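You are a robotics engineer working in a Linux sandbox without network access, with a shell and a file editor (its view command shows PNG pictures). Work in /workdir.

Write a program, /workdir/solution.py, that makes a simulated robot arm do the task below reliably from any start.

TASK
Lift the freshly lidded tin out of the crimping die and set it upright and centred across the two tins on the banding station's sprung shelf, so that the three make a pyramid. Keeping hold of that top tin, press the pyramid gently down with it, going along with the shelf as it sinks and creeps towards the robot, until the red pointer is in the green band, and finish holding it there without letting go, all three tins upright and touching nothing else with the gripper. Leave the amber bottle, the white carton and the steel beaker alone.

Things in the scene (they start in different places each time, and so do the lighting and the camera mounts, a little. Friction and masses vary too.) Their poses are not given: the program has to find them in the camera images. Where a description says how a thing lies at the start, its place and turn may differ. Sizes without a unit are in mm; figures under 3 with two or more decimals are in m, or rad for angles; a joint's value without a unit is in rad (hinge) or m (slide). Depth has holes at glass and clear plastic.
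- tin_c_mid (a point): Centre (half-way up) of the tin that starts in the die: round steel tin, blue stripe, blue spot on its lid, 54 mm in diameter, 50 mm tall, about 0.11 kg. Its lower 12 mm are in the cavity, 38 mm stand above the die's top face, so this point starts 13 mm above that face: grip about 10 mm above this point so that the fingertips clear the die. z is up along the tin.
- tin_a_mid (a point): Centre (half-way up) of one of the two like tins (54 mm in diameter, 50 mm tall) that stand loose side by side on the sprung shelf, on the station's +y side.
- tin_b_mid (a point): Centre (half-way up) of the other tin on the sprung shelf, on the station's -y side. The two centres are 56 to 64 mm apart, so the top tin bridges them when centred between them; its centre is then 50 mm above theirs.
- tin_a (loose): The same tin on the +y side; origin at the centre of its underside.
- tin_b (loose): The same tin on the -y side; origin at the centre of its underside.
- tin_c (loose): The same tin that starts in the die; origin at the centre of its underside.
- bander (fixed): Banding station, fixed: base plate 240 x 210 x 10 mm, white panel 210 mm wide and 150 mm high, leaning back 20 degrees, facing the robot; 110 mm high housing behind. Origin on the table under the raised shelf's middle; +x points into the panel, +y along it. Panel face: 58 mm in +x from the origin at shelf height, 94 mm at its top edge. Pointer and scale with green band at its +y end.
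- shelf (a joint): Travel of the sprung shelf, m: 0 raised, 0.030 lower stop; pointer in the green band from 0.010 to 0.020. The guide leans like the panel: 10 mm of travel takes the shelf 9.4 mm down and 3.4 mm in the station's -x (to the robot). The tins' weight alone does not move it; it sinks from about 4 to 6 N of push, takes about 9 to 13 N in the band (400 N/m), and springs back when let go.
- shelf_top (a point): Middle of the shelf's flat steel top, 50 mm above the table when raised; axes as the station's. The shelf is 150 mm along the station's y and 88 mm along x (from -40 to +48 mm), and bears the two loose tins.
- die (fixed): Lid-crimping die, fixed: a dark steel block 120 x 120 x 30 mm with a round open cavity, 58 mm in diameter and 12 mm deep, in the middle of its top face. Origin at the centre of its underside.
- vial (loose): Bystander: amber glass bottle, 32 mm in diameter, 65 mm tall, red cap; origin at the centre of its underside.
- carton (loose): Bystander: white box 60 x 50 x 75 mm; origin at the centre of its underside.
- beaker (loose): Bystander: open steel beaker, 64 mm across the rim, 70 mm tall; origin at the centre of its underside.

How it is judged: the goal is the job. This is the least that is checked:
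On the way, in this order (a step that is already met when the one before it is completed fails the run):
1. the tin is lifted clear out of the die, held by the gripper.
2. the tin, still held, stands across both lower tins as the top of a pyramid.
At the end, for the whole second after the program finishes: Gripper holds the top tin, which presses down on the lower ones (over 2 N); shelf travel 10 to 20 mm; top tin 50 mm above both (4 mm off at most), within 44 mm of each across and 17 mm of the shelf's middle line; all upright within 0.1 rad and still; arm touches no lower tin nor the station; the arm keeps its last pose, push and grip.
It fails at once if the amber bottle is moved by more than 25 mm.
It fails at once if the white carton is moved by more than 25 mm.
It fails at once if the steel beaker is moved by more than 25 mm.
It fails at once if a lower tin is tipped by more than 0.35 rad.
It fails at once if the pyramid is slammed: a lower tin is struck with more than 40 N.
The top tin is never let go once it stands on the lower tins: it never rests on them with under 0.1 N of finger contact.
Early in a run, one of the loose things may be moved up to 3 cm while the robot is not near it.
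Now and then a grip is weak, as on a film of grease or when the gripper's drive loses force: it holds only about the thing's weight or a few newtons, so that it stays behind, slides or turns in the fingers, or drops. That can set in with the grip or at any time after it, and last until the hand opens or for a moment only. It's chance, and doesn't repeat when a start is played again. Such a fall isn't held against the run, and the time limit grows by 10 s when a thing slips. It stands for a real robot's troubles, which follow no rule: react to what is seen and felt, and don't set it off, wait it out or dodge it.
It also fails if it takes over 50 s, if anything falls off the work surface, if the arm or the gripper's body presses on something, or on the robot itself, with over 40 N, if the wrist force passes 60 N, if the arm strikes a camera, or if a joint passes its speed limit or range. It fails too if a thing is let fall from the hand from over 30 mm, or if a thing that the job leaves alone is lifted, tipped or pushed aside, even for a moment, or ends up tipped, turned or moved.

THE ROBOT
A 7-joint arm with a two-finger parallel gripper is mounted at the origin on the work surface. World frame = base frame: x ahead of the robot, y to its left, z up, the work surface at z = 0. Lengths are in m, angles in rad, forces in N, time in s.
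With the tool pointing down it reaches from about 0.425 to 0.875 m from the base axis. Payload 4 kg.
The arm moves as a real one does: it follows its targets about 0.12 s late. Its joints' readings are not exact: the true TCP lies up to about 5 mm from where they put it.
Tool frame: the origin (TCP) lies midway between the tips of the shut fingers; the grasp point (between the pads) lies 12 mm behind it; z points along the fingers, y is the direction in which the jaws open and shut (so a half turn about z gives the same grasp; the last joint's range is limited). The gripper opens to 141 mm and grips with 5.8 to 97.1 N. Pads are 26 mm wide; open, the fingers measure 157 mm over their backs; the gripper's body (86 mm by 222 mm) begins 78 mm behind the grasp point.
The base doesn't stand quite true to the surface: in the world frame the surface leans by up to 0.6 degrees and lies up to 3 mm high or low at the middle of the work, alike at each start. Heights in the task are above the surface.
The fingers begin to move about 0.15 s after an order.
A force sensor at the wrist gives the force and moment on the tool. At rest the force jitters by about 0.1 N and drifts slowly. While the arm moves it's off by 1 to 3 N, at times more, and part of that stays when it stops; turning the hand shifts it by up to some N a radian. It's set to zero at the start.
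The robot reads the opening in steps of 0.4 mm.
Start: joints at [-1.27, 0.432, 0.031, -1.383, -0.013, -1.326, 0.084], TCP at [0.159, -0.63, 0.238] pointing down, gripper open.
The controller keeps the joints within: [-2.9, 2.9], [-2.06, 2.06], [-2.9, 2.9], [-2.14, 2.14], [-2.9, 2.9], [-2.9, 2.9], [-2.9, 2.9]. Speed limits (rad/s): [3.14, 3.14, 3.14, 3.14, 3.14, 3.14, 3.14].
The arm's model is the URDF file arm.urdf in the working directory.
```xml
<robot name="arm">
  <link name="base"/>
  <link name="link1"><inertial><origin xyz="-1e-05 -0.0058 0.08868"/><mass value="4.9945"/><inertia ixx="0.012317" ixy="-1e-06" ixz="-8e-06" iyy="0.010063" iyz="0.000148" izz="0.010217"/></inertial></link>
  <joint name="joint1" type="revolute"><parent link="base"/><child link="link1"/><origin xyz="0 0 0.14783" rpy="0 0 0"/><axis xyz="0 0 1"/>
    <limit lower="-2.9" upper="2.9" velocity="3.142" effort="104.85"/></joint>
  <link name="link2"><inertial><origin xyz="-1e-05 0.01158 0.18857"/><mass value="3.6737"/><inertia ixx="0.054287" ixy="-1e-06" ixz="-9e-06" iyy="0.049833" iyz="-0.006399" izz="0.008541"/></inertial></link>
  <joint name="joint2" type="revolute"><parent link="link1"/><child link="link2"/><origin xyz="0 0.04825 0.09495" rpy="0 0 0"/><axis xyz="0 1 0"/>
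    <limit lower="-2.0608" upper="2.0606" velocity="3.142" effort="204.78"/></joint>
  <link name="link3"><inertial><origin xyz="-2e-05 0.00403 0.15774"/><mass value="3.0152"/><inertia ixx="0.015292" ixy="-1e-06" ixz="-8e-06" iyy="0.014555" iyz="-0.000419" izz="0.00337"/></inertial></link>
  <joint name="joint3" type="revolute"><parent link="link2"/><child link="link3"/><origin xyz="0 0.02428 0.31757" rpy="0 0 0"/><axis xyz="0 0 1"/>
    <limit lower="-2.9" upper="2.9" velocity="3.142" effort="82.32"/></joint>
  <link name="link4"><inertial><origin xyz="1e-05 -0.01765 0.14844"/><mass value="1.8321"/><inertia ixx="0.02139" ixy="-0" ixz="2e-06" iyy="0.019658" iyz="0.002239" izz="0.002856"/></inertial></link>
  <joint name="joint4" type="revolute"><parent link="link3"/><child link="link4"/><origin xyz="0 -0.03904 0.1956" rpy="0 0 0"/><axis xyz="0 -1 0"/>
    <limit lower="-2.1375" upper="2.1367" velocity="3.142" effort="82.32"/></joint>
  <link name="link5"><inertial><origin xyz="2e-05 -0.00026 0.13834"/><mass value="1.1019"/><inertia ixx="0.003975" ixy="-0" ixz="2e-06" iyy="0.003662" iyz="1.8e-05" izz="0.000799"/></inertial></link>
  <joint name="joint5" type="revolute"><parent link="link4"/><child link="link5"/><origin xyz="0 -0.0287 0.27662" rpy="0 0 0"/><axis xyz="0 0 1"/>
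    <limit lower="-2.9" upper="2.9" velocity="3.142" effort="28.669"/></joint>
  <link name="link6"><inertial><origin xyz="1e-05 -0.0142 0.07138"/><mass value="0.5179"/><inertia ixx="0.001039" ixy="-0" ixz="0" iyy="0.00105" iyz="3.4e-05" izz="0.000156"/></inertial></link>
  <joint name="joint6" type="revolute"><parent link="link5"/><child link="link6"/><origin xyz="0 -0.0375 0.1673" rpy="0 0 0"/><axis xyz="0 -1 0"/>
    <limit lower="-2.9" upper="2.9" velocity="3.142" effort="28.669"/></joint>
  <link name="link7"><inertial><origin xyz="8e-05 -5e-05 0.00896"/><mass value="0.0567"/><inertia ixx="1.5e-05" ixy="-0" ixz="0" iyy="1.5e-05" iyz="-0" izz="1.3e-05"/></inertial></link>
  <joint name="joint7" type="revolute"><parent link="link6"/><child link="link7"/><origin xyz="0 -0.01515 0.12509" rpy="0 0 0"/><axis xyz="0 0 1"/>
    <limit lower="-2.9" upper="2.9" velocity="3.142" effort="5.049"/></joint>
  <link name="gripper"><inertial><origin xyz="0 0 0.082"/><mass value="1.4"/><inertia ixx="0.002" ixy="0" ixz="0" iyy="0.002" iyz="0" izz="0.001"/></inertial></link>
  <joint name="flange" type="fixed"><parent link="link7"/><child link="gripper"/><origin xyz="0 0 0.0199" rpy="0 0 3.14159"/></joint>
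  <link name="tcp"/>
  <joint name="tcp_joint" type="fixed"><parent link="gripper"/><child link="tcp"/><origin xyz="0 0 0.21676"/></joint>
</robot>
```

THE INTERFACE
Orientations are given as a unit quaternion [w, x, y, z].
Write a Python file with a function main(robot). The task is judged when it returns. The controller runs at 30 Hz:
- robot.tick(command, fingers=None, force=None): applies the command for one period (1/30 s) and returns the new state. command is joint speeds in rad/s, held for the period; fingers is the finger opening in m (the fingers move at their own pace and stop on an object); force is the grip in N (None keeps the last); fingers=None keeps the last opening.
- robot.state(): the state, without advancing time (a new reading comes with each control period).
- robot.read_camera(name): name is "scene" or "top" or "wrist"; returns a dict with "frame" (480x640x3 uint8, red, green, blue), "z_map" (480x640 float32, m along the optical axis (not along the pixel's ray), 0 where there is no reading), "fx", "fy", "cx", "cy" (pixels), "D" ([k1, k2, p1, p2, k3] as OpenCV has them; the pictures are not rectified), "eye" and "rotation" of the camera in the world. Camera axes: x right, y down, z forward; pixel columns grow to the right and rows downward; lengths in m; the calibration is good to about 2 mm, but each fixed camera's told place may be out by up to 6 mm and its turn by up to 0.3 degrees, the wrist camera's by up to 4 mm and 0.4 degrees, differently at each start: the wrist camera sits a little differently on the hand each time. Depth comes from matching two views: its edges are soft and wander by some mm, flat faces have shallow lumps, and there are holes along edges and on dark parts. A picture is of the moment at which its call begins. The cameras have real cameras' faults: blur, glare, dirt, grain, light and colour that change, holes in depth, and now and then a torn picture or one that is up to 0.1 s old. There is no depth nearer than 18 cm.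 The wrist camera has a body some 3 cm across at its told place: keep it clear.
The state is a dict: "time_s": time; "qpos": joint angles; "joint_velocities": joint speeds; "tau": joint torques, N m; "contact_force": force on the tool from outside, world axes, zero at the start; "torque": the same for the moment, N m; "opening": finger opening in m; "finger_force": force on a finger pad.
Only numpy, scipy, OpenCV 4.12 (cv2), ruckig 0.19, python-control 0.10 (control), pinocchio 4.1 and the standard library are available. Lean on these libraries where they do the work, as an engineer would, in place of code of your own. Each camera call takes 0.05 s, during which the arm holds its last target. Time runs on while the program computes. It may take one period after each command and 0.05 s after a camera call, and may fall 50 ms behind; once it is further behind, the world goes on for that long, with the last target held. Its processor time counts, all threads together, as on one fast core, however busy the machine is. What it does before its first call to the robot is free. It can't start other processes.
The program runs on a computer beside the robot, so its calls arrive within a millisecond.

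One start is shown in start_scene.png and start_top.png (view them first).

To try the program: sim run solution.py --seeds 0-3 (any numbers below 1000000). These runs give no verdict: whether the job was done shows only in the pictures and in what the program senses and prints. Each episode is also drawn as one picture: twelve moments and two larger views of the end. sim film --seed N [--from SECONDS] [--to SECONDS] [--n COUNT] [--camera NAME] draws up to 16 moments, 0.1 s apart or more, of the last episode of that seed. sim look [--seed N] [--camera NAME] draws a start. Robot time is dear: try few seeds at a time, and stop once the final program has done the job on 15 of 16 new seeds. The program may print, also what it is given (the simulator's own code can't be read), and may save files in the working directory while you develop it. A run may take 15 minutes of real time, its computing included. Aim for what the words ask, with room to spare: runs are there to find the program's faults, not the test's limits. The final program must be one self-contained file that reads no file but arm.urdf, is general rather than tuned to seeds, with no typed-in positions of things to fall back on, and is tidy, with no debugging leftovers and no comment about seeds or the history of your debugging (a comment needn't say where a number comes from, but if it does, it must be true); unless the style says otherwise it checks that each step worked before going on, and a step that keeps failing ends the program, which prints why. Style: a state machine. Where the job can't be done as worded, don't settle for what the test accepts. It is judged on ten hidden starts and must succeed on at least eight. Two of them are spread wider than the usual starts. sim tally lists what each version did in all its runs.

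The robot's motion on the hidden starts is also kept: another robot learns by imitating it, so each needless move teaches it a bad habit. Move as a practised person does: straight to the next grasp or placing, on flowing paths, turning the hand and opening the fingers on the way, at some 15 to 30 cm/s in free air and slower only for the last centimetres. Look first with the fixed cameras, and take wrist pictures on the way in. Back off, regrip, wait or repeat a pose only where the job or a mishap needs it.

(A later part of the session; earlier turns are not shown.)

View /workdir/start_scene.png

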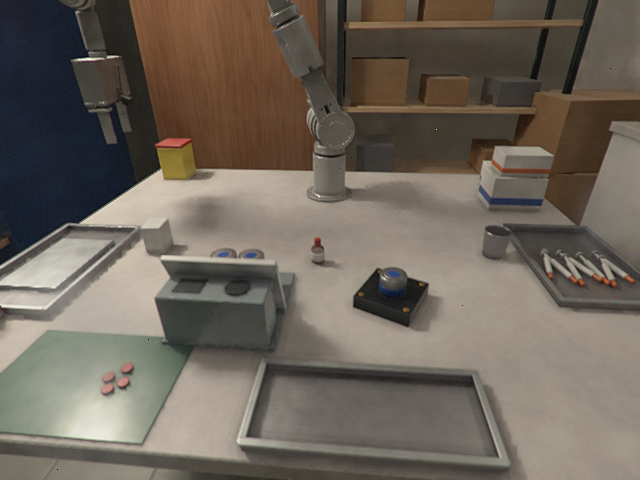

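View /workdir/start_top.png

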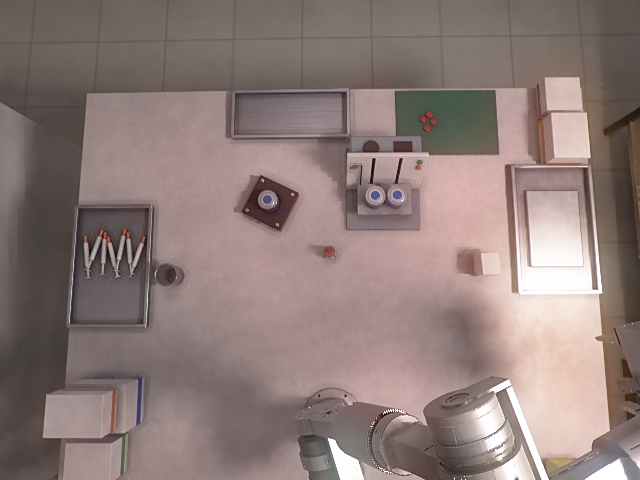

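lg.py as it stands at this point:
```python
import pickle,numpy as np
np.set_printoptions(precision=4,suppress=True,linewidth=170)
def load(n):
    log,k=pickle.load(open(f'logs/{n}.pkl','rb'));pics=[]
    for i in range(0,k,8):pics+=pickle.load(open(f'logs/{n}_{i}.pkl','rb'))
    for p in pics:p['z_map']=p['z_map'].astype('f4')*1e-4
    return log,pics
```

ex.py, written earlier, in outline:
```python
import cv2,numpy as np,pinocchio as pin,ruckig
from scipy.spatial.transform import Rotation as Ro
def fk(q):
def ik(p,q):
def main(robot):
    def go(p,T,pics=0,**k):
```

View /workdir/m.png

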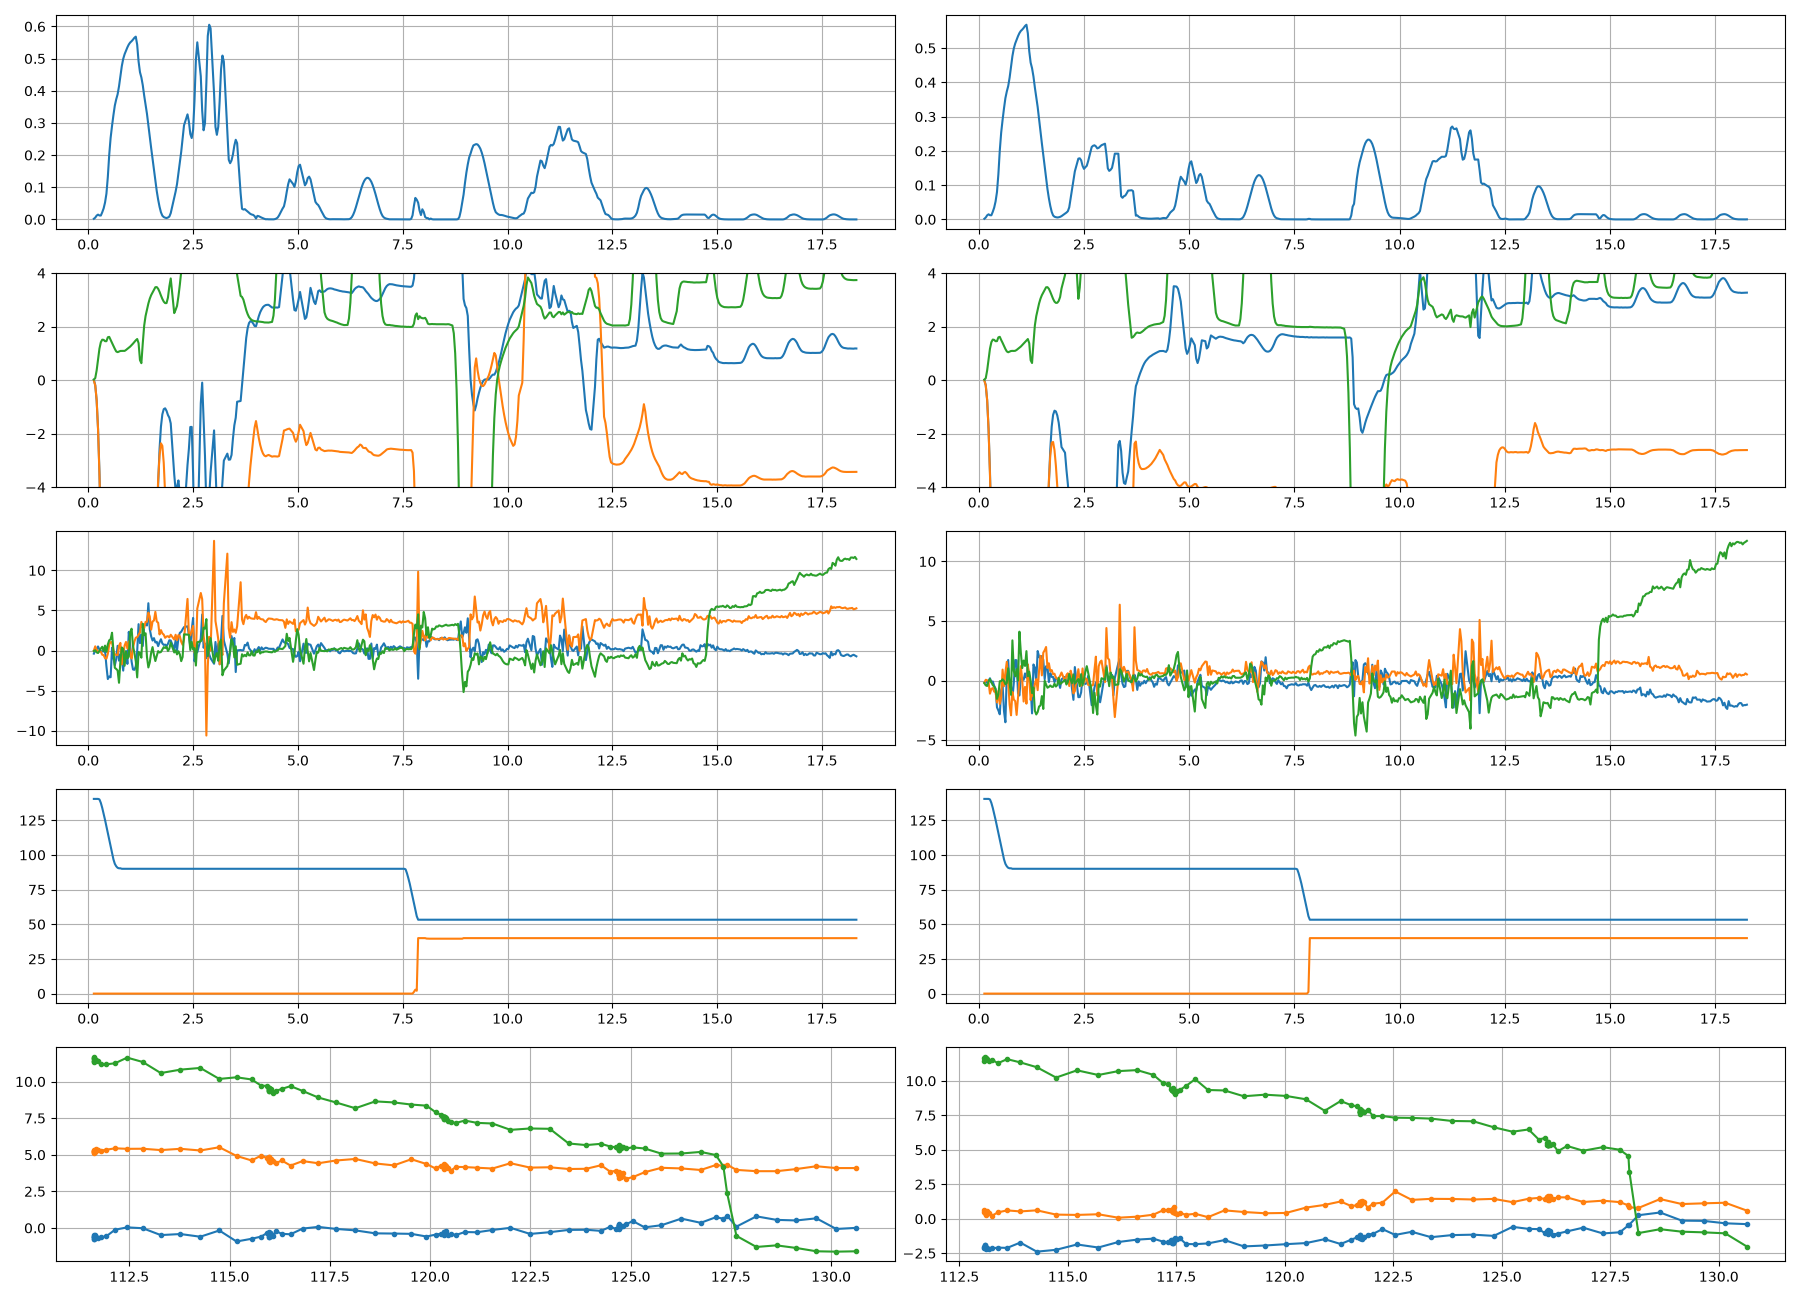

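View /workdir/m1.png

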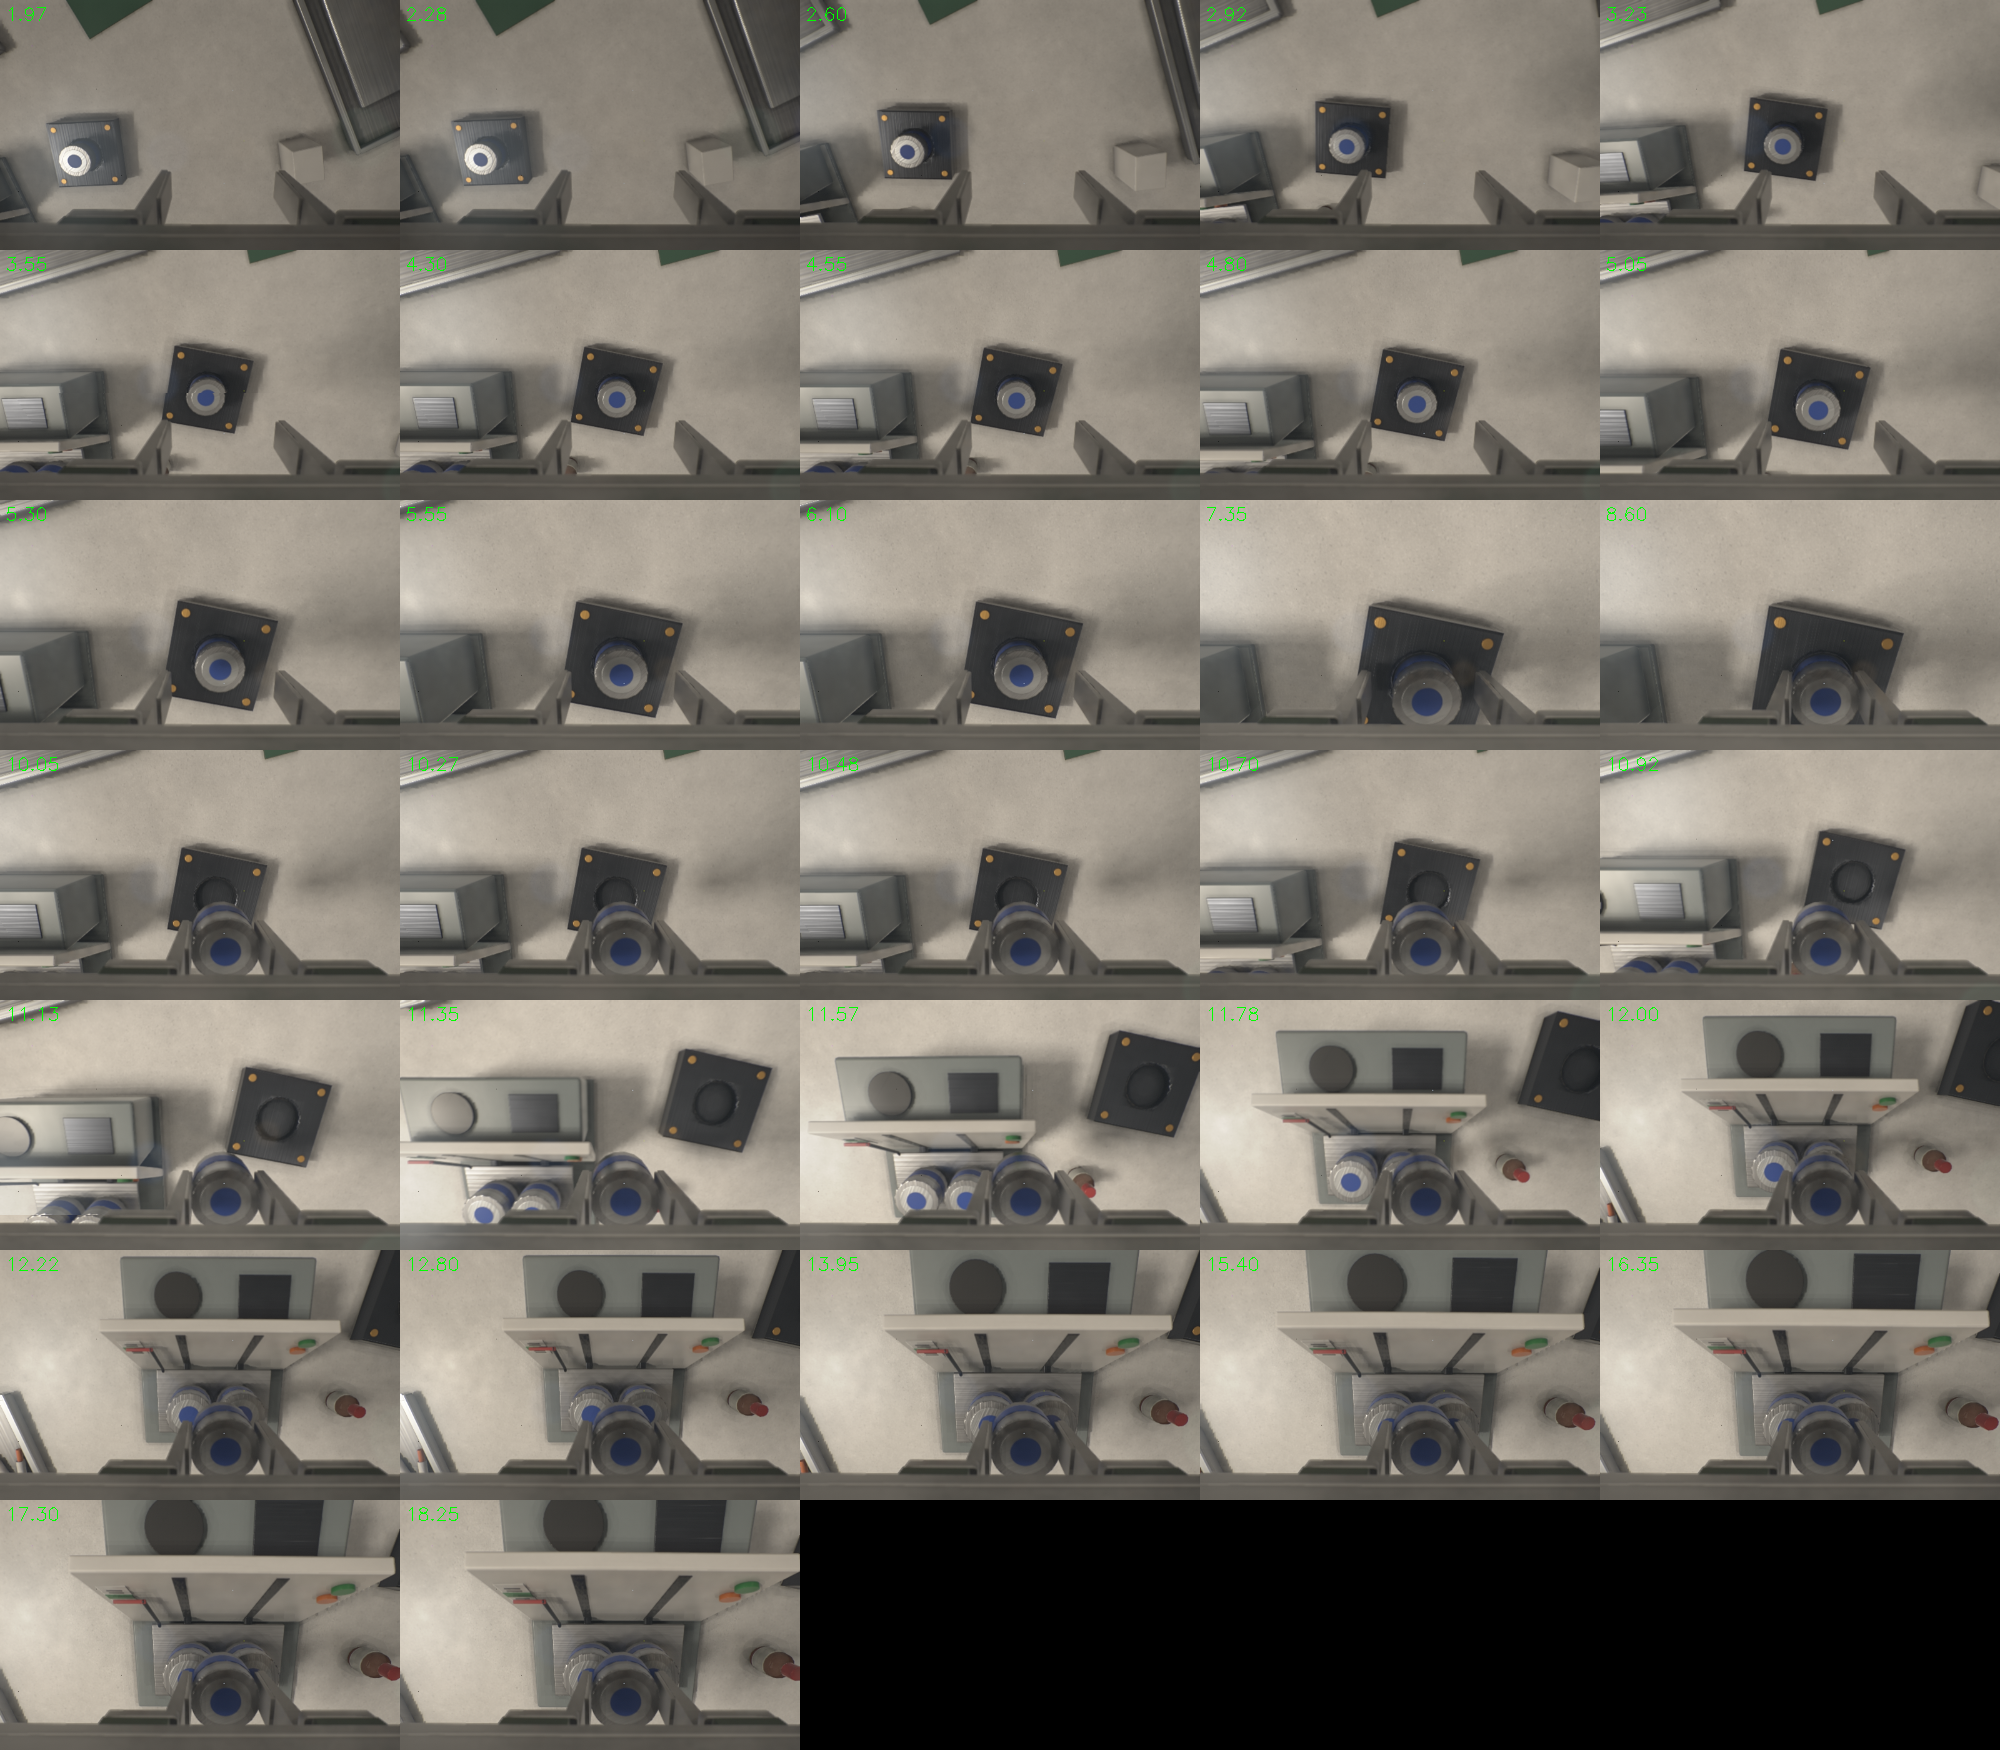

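```bash
cd /workdir; cat > an2.py <<'E'
from lg import *;import ex,cv2,matplotlib.pyplot as plt
from scipy.spatial.transform import Rotation as Ro
def proj(c,P):
    R=Ro.from_quat(c['rotation'],scalar_first=True).as_matrix();p=(P-c['eye'])@R;x,y=p[...,0]/p[...,2],p[...,1]/p[...,2];r=x*x+y*y;k1,k2,p1,p2,k3=c['D'];f=1+r*(k1+r*(k2+r*k3))
    return (c['fx']*(x*f+2*p1*x*y+p2*(r+2*x*x))+c['cx']).astype('f4'),(c['fy']*(y*f+2*p2*x*y+p1*(r+2*y*y))+c['cy']).astype('f4'),p[...,2]
def lid(c,g):
    a=np.arange(-60,61)*.0005;P=np.stack([*np.meshgrid(a,a,indexing='ij'),np.zeros((121,121))],-1)+g
    u,v,z=proj(c,P);im=cv2.GaussianBlur(cv2.remap(c['frame'],u,v,1).astype('f4'),(0,0),1);Z=cv2.remap(c['z_map'],u,v,0)
    b=(im[...,2]-im[...,0])/(im[...,2]+im[...,0]+20)
    hi=np.median(b[50:70,50:70]);lo=np.percentile(b,20)
    if hi-lo<.1:return
    n,l=cv2.connectedComponents((b>(hi+lo)/2).astype('u1'));m=l==l[60,60]
    cen=P[m].mean(0);r=np.sqrt(m.sum()/np.pi)*.5;k=m&(Z>0)
    s=np.median(Z[k]/z[k]) if k.sum()>50 else np.nan
    return cen*1e3,round(r,2),(c['eye']+(cen-c['eye'])*s)*1e3,round(r*s,2),round(hi,2),round(lo,2)
fig,ax=plt.subplots(2,1,figsize=(18,10))
for j,(n,S) in enumerate([('15597',[[.5437,.234,.07],[.5569,-.1323,.1],[.5334,-.0755,.1]]),('29737',[[.5797,-.0794,.07],[.5102,.1868,.1],[.5252,.2454,.1]])]):
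    log,pics=load(n)
    for p in pics[2:-2]:
        t=p['state']['time_s'];f=ex.fk(p['state']['qpos'])
        if t<8.8:print('%.2f'%t,f[:3],lid(p,np.array(S[0])))
        else:
            r=lid(p,f[:3]+[0,0,.025]);print('%.2f held'%t,r[0]-f[:3]*1e3,r[1],r[2]-f[:3]*1e3,r[3:])
            if 11<t<13:
                for s in S[1:]:print('      ',lid(p,np.array(s)))
    t=np.array([l['time_s'] for l in log]);q=np.array([l['qpos'] for l in log]);qc=pics[0]['state']['qpos']+np.cumsum([l['cmd'] for l in log],0)/30
    ax[j].plot(t,q-np.array([np.interp(t-.105,t,qc[:,i]) for i in range(7)]).T);ax[j].set_ylim(-.015,.015);ax[j].grid();ax[j].legend(range(1,8))
plt.tight_layout();plt.savefig('m.png')
log,pics=load('29737');l2,p2=load('15597')
cv2.imwrite('m1.png',np.vstack([np.hstack([cv2.resize(P[i]['frame'][40:160,140:280,::-1],None,fx=3,fy=3,interpolation=2) if P is p2 else cv2.resize(P[i]['frame'][100:220,140:280,::-1],None,fx=3,fy=3,interpolation=2) for i in (-6,-5,-4,-3)]) for P in (pics,p2)]+[np.hstack([cv2.resize(cv2.applyColorMap(np.clip((pics[i]['z_map'][100:220,140:280]-.16)*2000,0,255).astype('u1'),2),None,fx=3,fy=3,interpolation=0) for i in (-6,-5,-4,-3)])]))
E
python an2.py
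```

View /workdir/m.png

View /workdir/m1.png

```text
1.97 [ 0.4994 -0.3017  0.2525] None
2.28 [ 0.5017 -0.2605  0.247 ] None
2.60 [ 0.5111 -0.154   0.2376] None
2.92 [ 0.5258 -0.0092  0.2263] (array([549.2703, 228.1912,  70.    ]), np.float64(11.84), array([549.8483, 225.906 ,  73.6578]), np.float64(11.72), np.float32(0.33), np.float32(-0.05))
3.23 [0.5358 0.1244 0.2125] (array([548.8102, 226.9145,  70.    ]), np.float64(11.49), array([549.4593, 226.1781,  73.6321]), np.float64(11.37), np.float32(0.29), np.float32(-0.02))
3.55 [0.5424 0.2087 0.2045] (array([548.3683, 225.1993,  70.    ]), np.float64(11.87), array([549.0024, 225.4762,  73.3921]), np.float64(11.75), np.float32(0.34), np.float32(-0.0))
4.30 [0.5466 0.2312 0.2021] (array([548.1832, 224.9155,  70.    ]), np.float64(11.81), array([548.8267, 225.4384,  73.2792]), np.float64(11.69), np.float32(0.35), np.float32(-0.0))
4.55 [0.5465 0.2312 0.2017] (array([548.1664, 224.8985,  70.    ]), np.float64(11.83), array([548.7888, 225.4036,  73.1599]), np.float64(11.71), np.float32(0.35), np.float32(-0.0))
4.80 [0.5479 0.2322 0.1877] (array([548.1481, 224.8458,  70.    ]), np.float64(11.88), array([548.8257, 225.3978,  73.2598]), np.float64(11.76), np.float32(0.35), np.float32(-0.0))
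5.05 [0.547  0.2323 0.1542] (array([548.0676, 224.6832,  70.    ]), np.float64(11.87), array([548.8044, 225.2942,  73.1903]), np.float64(11.74), np.float32(0.35), np.float32(0.0))
5.30 [0.5472 0.232  0.1205] (array([548.0208, 224.535 ,  70.    ]), np.float64(11.92), array([548.8133, 225.1875,  73.0085]), np.float64(11.78), np.float32(0.35), np.float32(0.0))
5.55 [0.547  0.2314 0.1039] (array([547.9905, 224.4764,  70.    ]), np.float64(11.91), array([548.8611, 225.1858,  73.0793]), np.float64(11.75), np.float32(0.36), np.float32(0.0))
6.10 [0.547  0.2313 0.102 ] (array([548.0075, 224.4849,  70.    ]), np.float64(11.92), array([548.8643, 225.1817,  73.0078]), np.float64(11.77), np.float32(0.36), np.float32(0.0))
7.35 [0.5473 0.2314 0.045 ] (array([547.8099, 224.1804,  70.    ]), np.float64(11.99), array([548.9262, 225.0906,  72.9246]), np.float64(11.79), np.float32(0.38), np.float32(0.0))
8.60 [0.5496 0.2252 0.0451] (array([546.5895, 226.684 ,  70.    ]), np.float64(11.95), array([547.7981, 227.4595,  72.9898]), np.float64(11.75), np.float32(0.41), np.float32(-0.0))
10.05 held [-2.3537  1.75   25.    ] 11.79 [-1.3896  2.3711 27.4045] (np.float64(11.62), np.float32(0.4), np.float32(-0.03))
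10.27 held [-2.4079  1.7467 25.    ] 11.8 [-1.4555  2.3613 27.3805] (np.float64(11.63), np.float32(0.39), np.float32(-0.03))
10.48 held [-2.469   1.7487 25.    ] 11.82 [-1.4892  2.3834 27.4688] (np.float64(11.65), np.float32(0.39), np.float32(-0.03))
10.70 held [-2.4493  1.7711 25.    ] 11.81 [-1.4767  2.4028 27.4448] (np.float64(11.65), np.float32(0.39), np.float32(-0.03))
10.92 held [-2.4499  1.7815 25.    ] 11.82 [-1.4557  2.4252 27.496 ] (np.float64(11.65), np.float32(0.4), np.float32(-0.04))
11.13 held [-2.4625  1.7222 25.    ] 11.83 [-1.4942  2.3562 27.4367] (np.float64(11.67), np.float32(0.41), np.float32(-0.04))
       None
       None
11.35 held [-2.459  1.665 25.   ] 11.77 [-1.4728  2.3081 27.474 ] (np.float64(11.6), np.float32(0.41), np.float32(-0.03))
       None
       None
11.57 held [-2.4199  1.6942 25.    ] 11.75 [-1.4615  2.3181 27.3948] (np.float64(11.59), np.float32(0.41), np.float32(-0.02))
       None
       None
11.78 held [-2.5322  1.6207 25.    ] 11.71 [-1.5346  2.2741 27.4994] (np.float64(11.54), np.float32(0.41), np.float32(-0.01))
       None
       None
12.00 held [-2.4811  1.6958 25.    ] 11.7 [-1.5014  2.3305 27.4344] (np.float64(11.53), np.float32(0.41), np.float32(-0.01))
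       None
       None
12.22 held [-2.617   1.6222 25.    ] 11.67 [-1.6246  2.2761 27.4971] (np.float64(11.5), np.float32(0.4), np.float32(-0.01))
       (array([ 555.1364, -132.1715,  100.    ]), np.float64(29.74), array([ 556.0436, -130.9308,  104.2816]), np.float64(29.26), np.float32(0.13), np.float32(0.0))
       None
12.80 held [-2.5524  1.5918 25.    ] 11.69 [-1.5687  2.2354 27.4571] (np.float64(11.52), np.float32(0.4), np.float32(-0.01))
       (array([ 559.7734, -134.8739,  100.    ]), np.float64(15.36), array([ 560.8298, -133.3823,  105.3824]), np.float64(15.05), np.float32(0.11), np.float32(0.0))
       (array([542.0195, -87.9468, 100.    ]), np.float64(11.77), array([559.9567, -80.9406, 168.3741]), np.float64(8.77), np.float32(0.21), np.float32(0.0))
13.95 held [-2.5321  1.6268 25.    ] 11.72 [-1.5348  2.2763 27.4897] (np.float64(11.55), np.float32(0.4), np.float32(-0.0))
15.47 held [-2.3717  1.7098 25.    ] 11.73 [-1.3675  2.3587 27.4926] (np.float64(11.56), np.float32(0.41), np.float32(-0.0))
16.42 held [-2.3586  1.7319 25.    ] 11.72 [-1.3376  2.3917 27.5376] (np.float64(11.54), np.float32(0.41), np.float32(-0.0))
17.37 held [-2.2884  1.7356 25.    ] 11.75 [-1.2779  2.3841 27.5109] (np.float64(11.57), np.float32(0.41), np.float32(-0.0))
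18.32 held [-2.3114  1.7774 25.    ] 11.75 [-1.2748  2.4419 27.5774] (np.float64(11.57), np.float32(0.41), np.float32(-0.0))
1.97 [ 0.4995 -0.3021  0.2521] (array([574.7476, -84.4554,  70.    ]), np.float64(11.27), array([574.7413, -83.7819,  68.9371]), np.float64(11.3), np.float32(0.11), np.float32(-0.03))
2.28 [ 0.5043 -0.2892  0.2473] (array([574.6839, -84.4743,  70.    ]), np.float64(11.24), array([574.6639, -83.8923,  69.0375]), np.float64(11.27), np.float32(0.12), np.float32(-0.03))
2.60 [ 0.5225 -0.2417  0.2369] (array([574.4639, -84.4311,  70.    ]), np.float64(11.21), array([574.4061, -84.06  ,  69.2268]), np.float64(11.23), np.float32(0.2), np.float32(-0.05))
2.92 [ 0.5455 -0.1805  0.2264] (array([574.2273, -84.2337,  70.    ]), np.float64(11.4), array([574.1663, -84.1032,  69.5714]), np.float64(11.41), np.float32(0.26), np.float32(-0.04))
3.23 [ 0.5644 -0.1285  0.214 ] (array([574.036, -84.125,  70.   ]), np.float64(11.53), array([574.0036, -84.1012,  69.8419]), np.float64(11.54), np.float32(0.28), np.float32(-0.04))
3.55 [ 0.5753 -0.0943  0.2034] (array([574.5469, -81.9761,  70.    ]), np.float64(11.57), array([574.5354, -81.9738,  69.9537]), np.float64(11.57), np.float32(0.3), np.float32(-0.05))
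4.30 [ 0.5808 -0.0821  0.2021] (array([573.8636, -84.0092,  70.    ]), np.float64(11.63), array([573.8035, -84.0087,  69.774 ]), np.float64(11.64), np.float32(0.3), np.float32(-0.05))
4.55 [ 0.5816 -0.0829  0.2017] (array([573.8614, -83.9863,  70.    ]), np.float64(11.62), array([573.8059, -83.9853,  69.7927]), np.float64(11.63), np.float32(0.3), np.float32(-0.05))
4.80 [ 0.5826 -0.0834  0.1877] (array([573.8012, -83.9528,  70.    ]), np.float64(11.64), array([573.7465, -83.9515,  69.8057]), np.float64(11.65), np.float32(0.3), np.float32(-0.05))
5.05 [ 0.5812 -0.0834  0.1542] (array([573.7193, -83.8353,  70.    ]), np.float64(11.66), array([573.6862, -83.8344,  69.8943]), np.float64(11.66), np.float32(0.3), np.float32(-0.05))
5.30 [ 0.5812 -0.0835  0.1204] (array([573.6026, -83.7241,  70.    ]), np.float64(11.68), array([573.5766, -83.7233,  69.9273]), np.float64(11.68), np.float32(0.28), np.float32(-0.04))
5.55 [ 0.5813 -0.0836  0.1039] (array([573.6472, -83.7122,  70.    ]), np.float64(11.74), array([573.6507, -83.7123,  70.0091]), np.float64(11.74), np.float32(0.26), np.float32(-0.04))
6.10 [ 0.5811 -0.0836  0.102 ] (array([573.643 , -83.7159,  70.    ]), np.float64(11.72), array([573.6397, -83.7158,  69.9915]), np.float64(11.72), np.float32(0.26), np.float32(-0.04))
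7.35 [ 0.5813 -0.0836  0.045 ] (array([573.5031, -83.4682,  70.    ]), np.float64(11.76), array([573.5588, -83.47  ,  70.1082]), np.float64(11.75), np.float32(0.25), np.float32(-0.04))
8.60 [ 0.5813 -0.0837  0.0449] (array([573.7495, -82.5049,  70.    ]), np.float64(11.76), array([573.7903, -82.5067,  70.0797]), np.float64(11.76), np.float32(0.25), np.float32(-0.04))
10.05 held [-7.416   1.1577 25.    ] 11.78 [-7.3848  1.1563 25.0606] (np.float64(11.78), np.float32(0.24), np.float32(-0.05))
10.27 held [-7.438   1.1639 25.    ] 11.77 [-7.3857  1.1616 25.102 ] (np.float64(11.77), np.float32(0.24), np.float32(-0.05))
10.48 held [-7.4686  1.2317 25.    ] 11.76 [-7.4239  1.2295 25.0878] (np.float64(11.75), np.float32(0.24), np.float32(-0.05))
10.70 held [-7.4701  1.2013 25.    ] 11.77 [-7.4288  1.1993 25.0809] (np.float64(11.76), np.float32(0.24), np.float32(-0.05))
10.92 held [-7.4912  1.1446 25.    ] 11.81 [-7.4609  1.1433 25.0592] (np.float64(11.81), np.float32(0.24), np.float32(-0.05))
11.13 held [-7.4832  1.1521 25.    ] 11.81 [-7.431   1.1496 25.1023] (np.float64(11.8), np.float32(0.24), np.float32(-0.05))
       None
       None
11.35 held [-7.4917  1.0468 25.    ] 11.8 [-7.4278  1.044  25.1253] (np.float64(11.8), np.float32(0.25), np.float32(-0.05))
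       None
       (array([519.7601, 244.1937, 100.    ]), np.float64(11.45), array([520.8571, 242.4254, 102.6312]), np.float64(11.34), np.float32(0.22), np.float32(-0.05))
11.57 held [-7.4569  1.0771 25.    ] 11.8 [-7.398   1.074  25.1152] (np.float64(11.79), np.float32(0.25), np.float32(-0.05))
       (array([506.2904, 187.3281, 100.    ]), np.float64(9.66), array([507.4761, 186.5239, 102.7544]), np.float64(9.56), np.float32(0.3), np.float32(-0.05))
       (array([519.5103, 244.3537, 100.    ]), np.float64(11.47), array([520.6129, 242.8973, 102.8909]), np.float64(11.35), np.float32(0.24), np.float32(-0.05))
11.78 held [-7.4649  0.9757 25.    ] 11.8 [-7.4274  0.9739 25.0732] (np.float64(11.8), np.float32(0.24), np.float32(-0.05))
       None
       (array([519.3551, 244.1536, 100.    ]), np.float64(11.56), array([520.3408, 243.2123, 102.916 ]), np.float64(11.44), np.float32(0.26), np.float32(-0.05))
12.00 held [-7.4657  0.9666 25.    ] 11.8 [-7.4201  0.9641 25.0893] (np.float64(11.79), np.float32(0.24), np.float32(-0.05))
       None
       (array([519.7167, 244.753 , 100.    ]), np.float64(11.15), array([520.6808, 244.0963, 103.0767]), np.float64(11.02), np.float32(0.28), np.float32(-0.05))
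12.22 held [-7.4497  0.9766 25.    ] 11.8 [-7.3954  0.9739 25.1062] (np.float64(11.79), np.float32(0.24), np.float32(-0.05))
       None
       (array([519.4601, 239.3217, 100.    ]), np.float64(12.18), array([520.5907, 238.8691, 103.7165]), np.float64(12.01), np.float32(0.28), np.float32(-0.04))
12.80 held [-7.3939  1.0635 25.    ] 11.79 [-7.3467  1.0613 25.0921] (np.float64(11.79), np.float32(0.24), np.float32(-0.04))
       (array([510.2889, 190.5281, 100.    ]), np.float64(12.83), array([529.0243, 194.5862, 155.4037]), np.float64(10.19), np.float32(0.08), np.float32(-0.04))
       (array([521.2436, 245.0655, 100.    ]), np.float64(9.98), array([522.216 , 244.6416, 103.2698]), np.float64(9.86), np.float32(0.29), np.float32(-0.05))
13.95 held [-7.4326  1.0431 25.    ] 11.8 [-7.3452  1.039  25.1707] (np.float64(11.79), np.float32(0.24), np.float32(-0.05))
15.40 held [-7.4566  1.0163 25.    ] 11.81 [-7.3576  1.0123 25.1927] (np.float64(11.8), np.float32(0.24), np.float32(-0.05))
16.35 held [-7.4795  0.9966 25.    ] 11.82 [-7.3865  0.9929 25.1811] (np.float64(11.81), np.float32(0.24), np.float32(-0.04))
17.30 held [-7.4935  0.9929 25.    ] 11.82 [-7.405   0.9894 25.1724] (np.float64(11.81), np.float32(0.24), np.float32(-0.04))
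18.25 held [-7.4895  1.0026 25.    ] 11.82 [-7.3823  0.9983 25.2091] (np.float64(11.8), np.float32(0.23), np.float32(-0.04))
```

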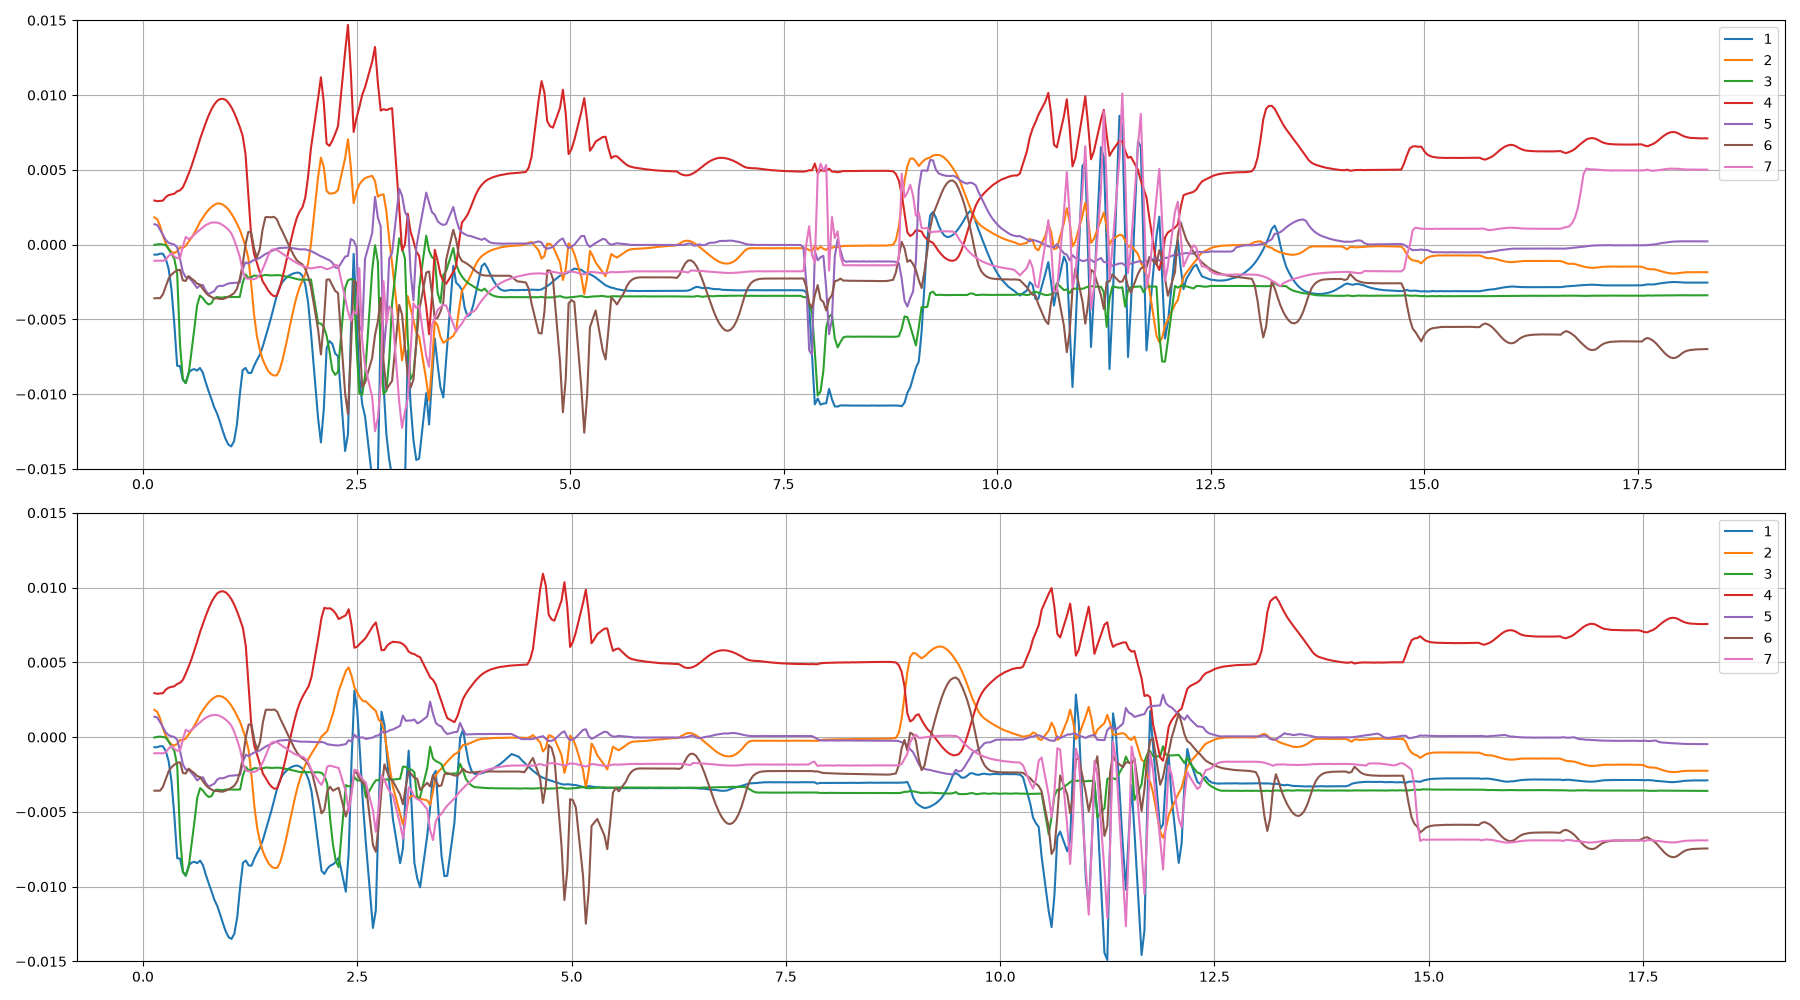

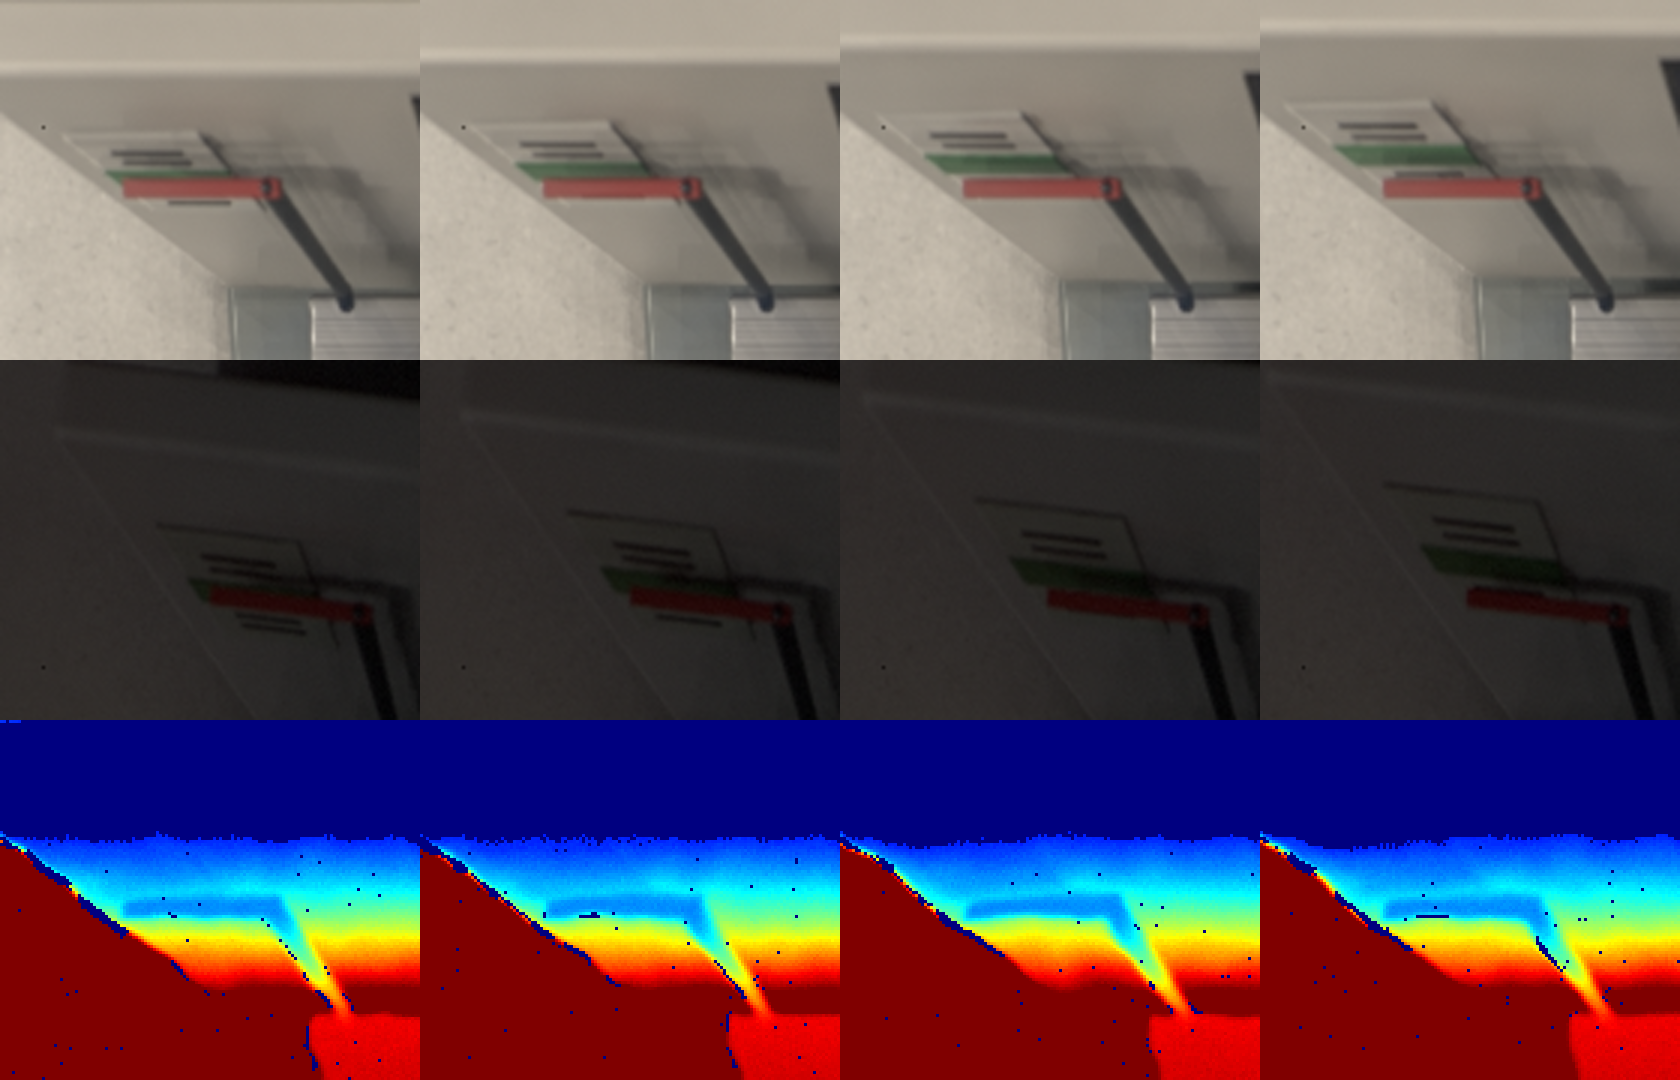

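```bash
cd /workdir; python - <<'E'
from lg import *;import ex
for z in(.025,.044,.11,.16):
    q=np.array([0,.432,.031,-1.383,-.013,-1.326,.084])
    for r in np.arange(.6,.3,-.002):
        q=ex.ik(np.array([r,0,z,0]),q)
        if abs(q[3])>2.11:print(z,r,q);break
log,pics=load('29737')
import cv2
p=pics[-8];z=p['z_map'];print(np.round(z[270:370:6,310:410:8]*1e3,1))
cv2.imwrite('m.png',np.hstack([p['frame'][...,::-1],cv2.applyColorMap(np.clip((z-.16)*1500,0,255).astype('u1'),2)]))
E
```

View /workdir/m.png

```text
0.025 0.45799999999999985 [ 0.0787  0.3328  0.031  -2.1119 -0.0158 -0.6971  0.1201]
0.044 0.45199999999999985 [ 0.0797  0.2916  0.031  -2.1106 -0.0132 -0.7396  0.1192]
0.11 0.4219999999999998 [ 0.0854  0.1396  0.031  -2.1106 -0.0055 -0.8914  0.1196]
0.16 0.3899999999999998 [ 0.0925  0.0148  0.031  -2.1115 -0.0005 -1.0153  0.1237]
[[278.2 212.6 201.1 191.9 185.5 182.3 181.7 181.7 183.7 186.8 201.6 278.1 280.2]
 [248.9 204.1 191.9 183.1 182.6 181.4 183.4 183.1 182.6 182.1 185.6   0.  238.7]
 [211.  191.5 182.4 183.5 182.9 182.4 182.7 183.4 182.8 182.8 181.9 185.4   0. ]
 [202.1 185.7 184.4 183.9 183.3 183.9 183.1 183.3 183.4 183.1 183.6 183.2 202.8]
 [192.8 184.6 183.6 183.3 184.  184.2 183.8 183.9 183.4 184.  183.2 184.3 184.9]
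 [188.8 184.5 184.6 184.5 184.6 186.7 184.6 184.9 184.1 184.7 185.2 185.1 185.4]
 [185.3 186.1 185.9 185.2 186.  185.  185.9 184.5 185.8 185.7 185.3 185.2 185.3]
 [187.5 187.2 186.2 185.9 186.1 186.9 184.9 186.5 186.4 186.5 186.9 187.4 187.3]
 [187.5 188.8 187.5 188.9 187.8 187.2 187.1 188.1 186.6 185.1 187.4 187.2 186.7]
 [188.  188.4 188.5 188.4 187.5 187.7 187.4 188.1 187.  187.3 187.7 188.8 189.2]
 [190.3 188.7 189.  188.7 188.7 188.  188.2 189.7 188.5 188.3 189.1 188.8 189.8]
 [206.5 190.7 188.4 189.5 189.2 189.4 190.6 188.4 189.4 190.2 189.7 189.7 191.2]
 [  0.  191.6 190.8 190.8 191.5 190.2 191.  190.  192.3 191.3 191.1 191.6 191.4]
 [407.8 191.4 191.1 191.6 190.7 192.3 191.6 191.  190.9 191.3 191.9 191.7   0. ]
 [411.5   0.  193.3 193.8 191.3 191.6 192.2 191.7 191.9 191.6 191.7   0.  410.6]
 [  0.    0.    0.    0.    0.    0.    0.    0.    0.    0.    0.    0.    0. ]
 [  0.    0.    0.    0.    0.    0.    0.    0.    0.    0.    0.    0.    0. ]]
```

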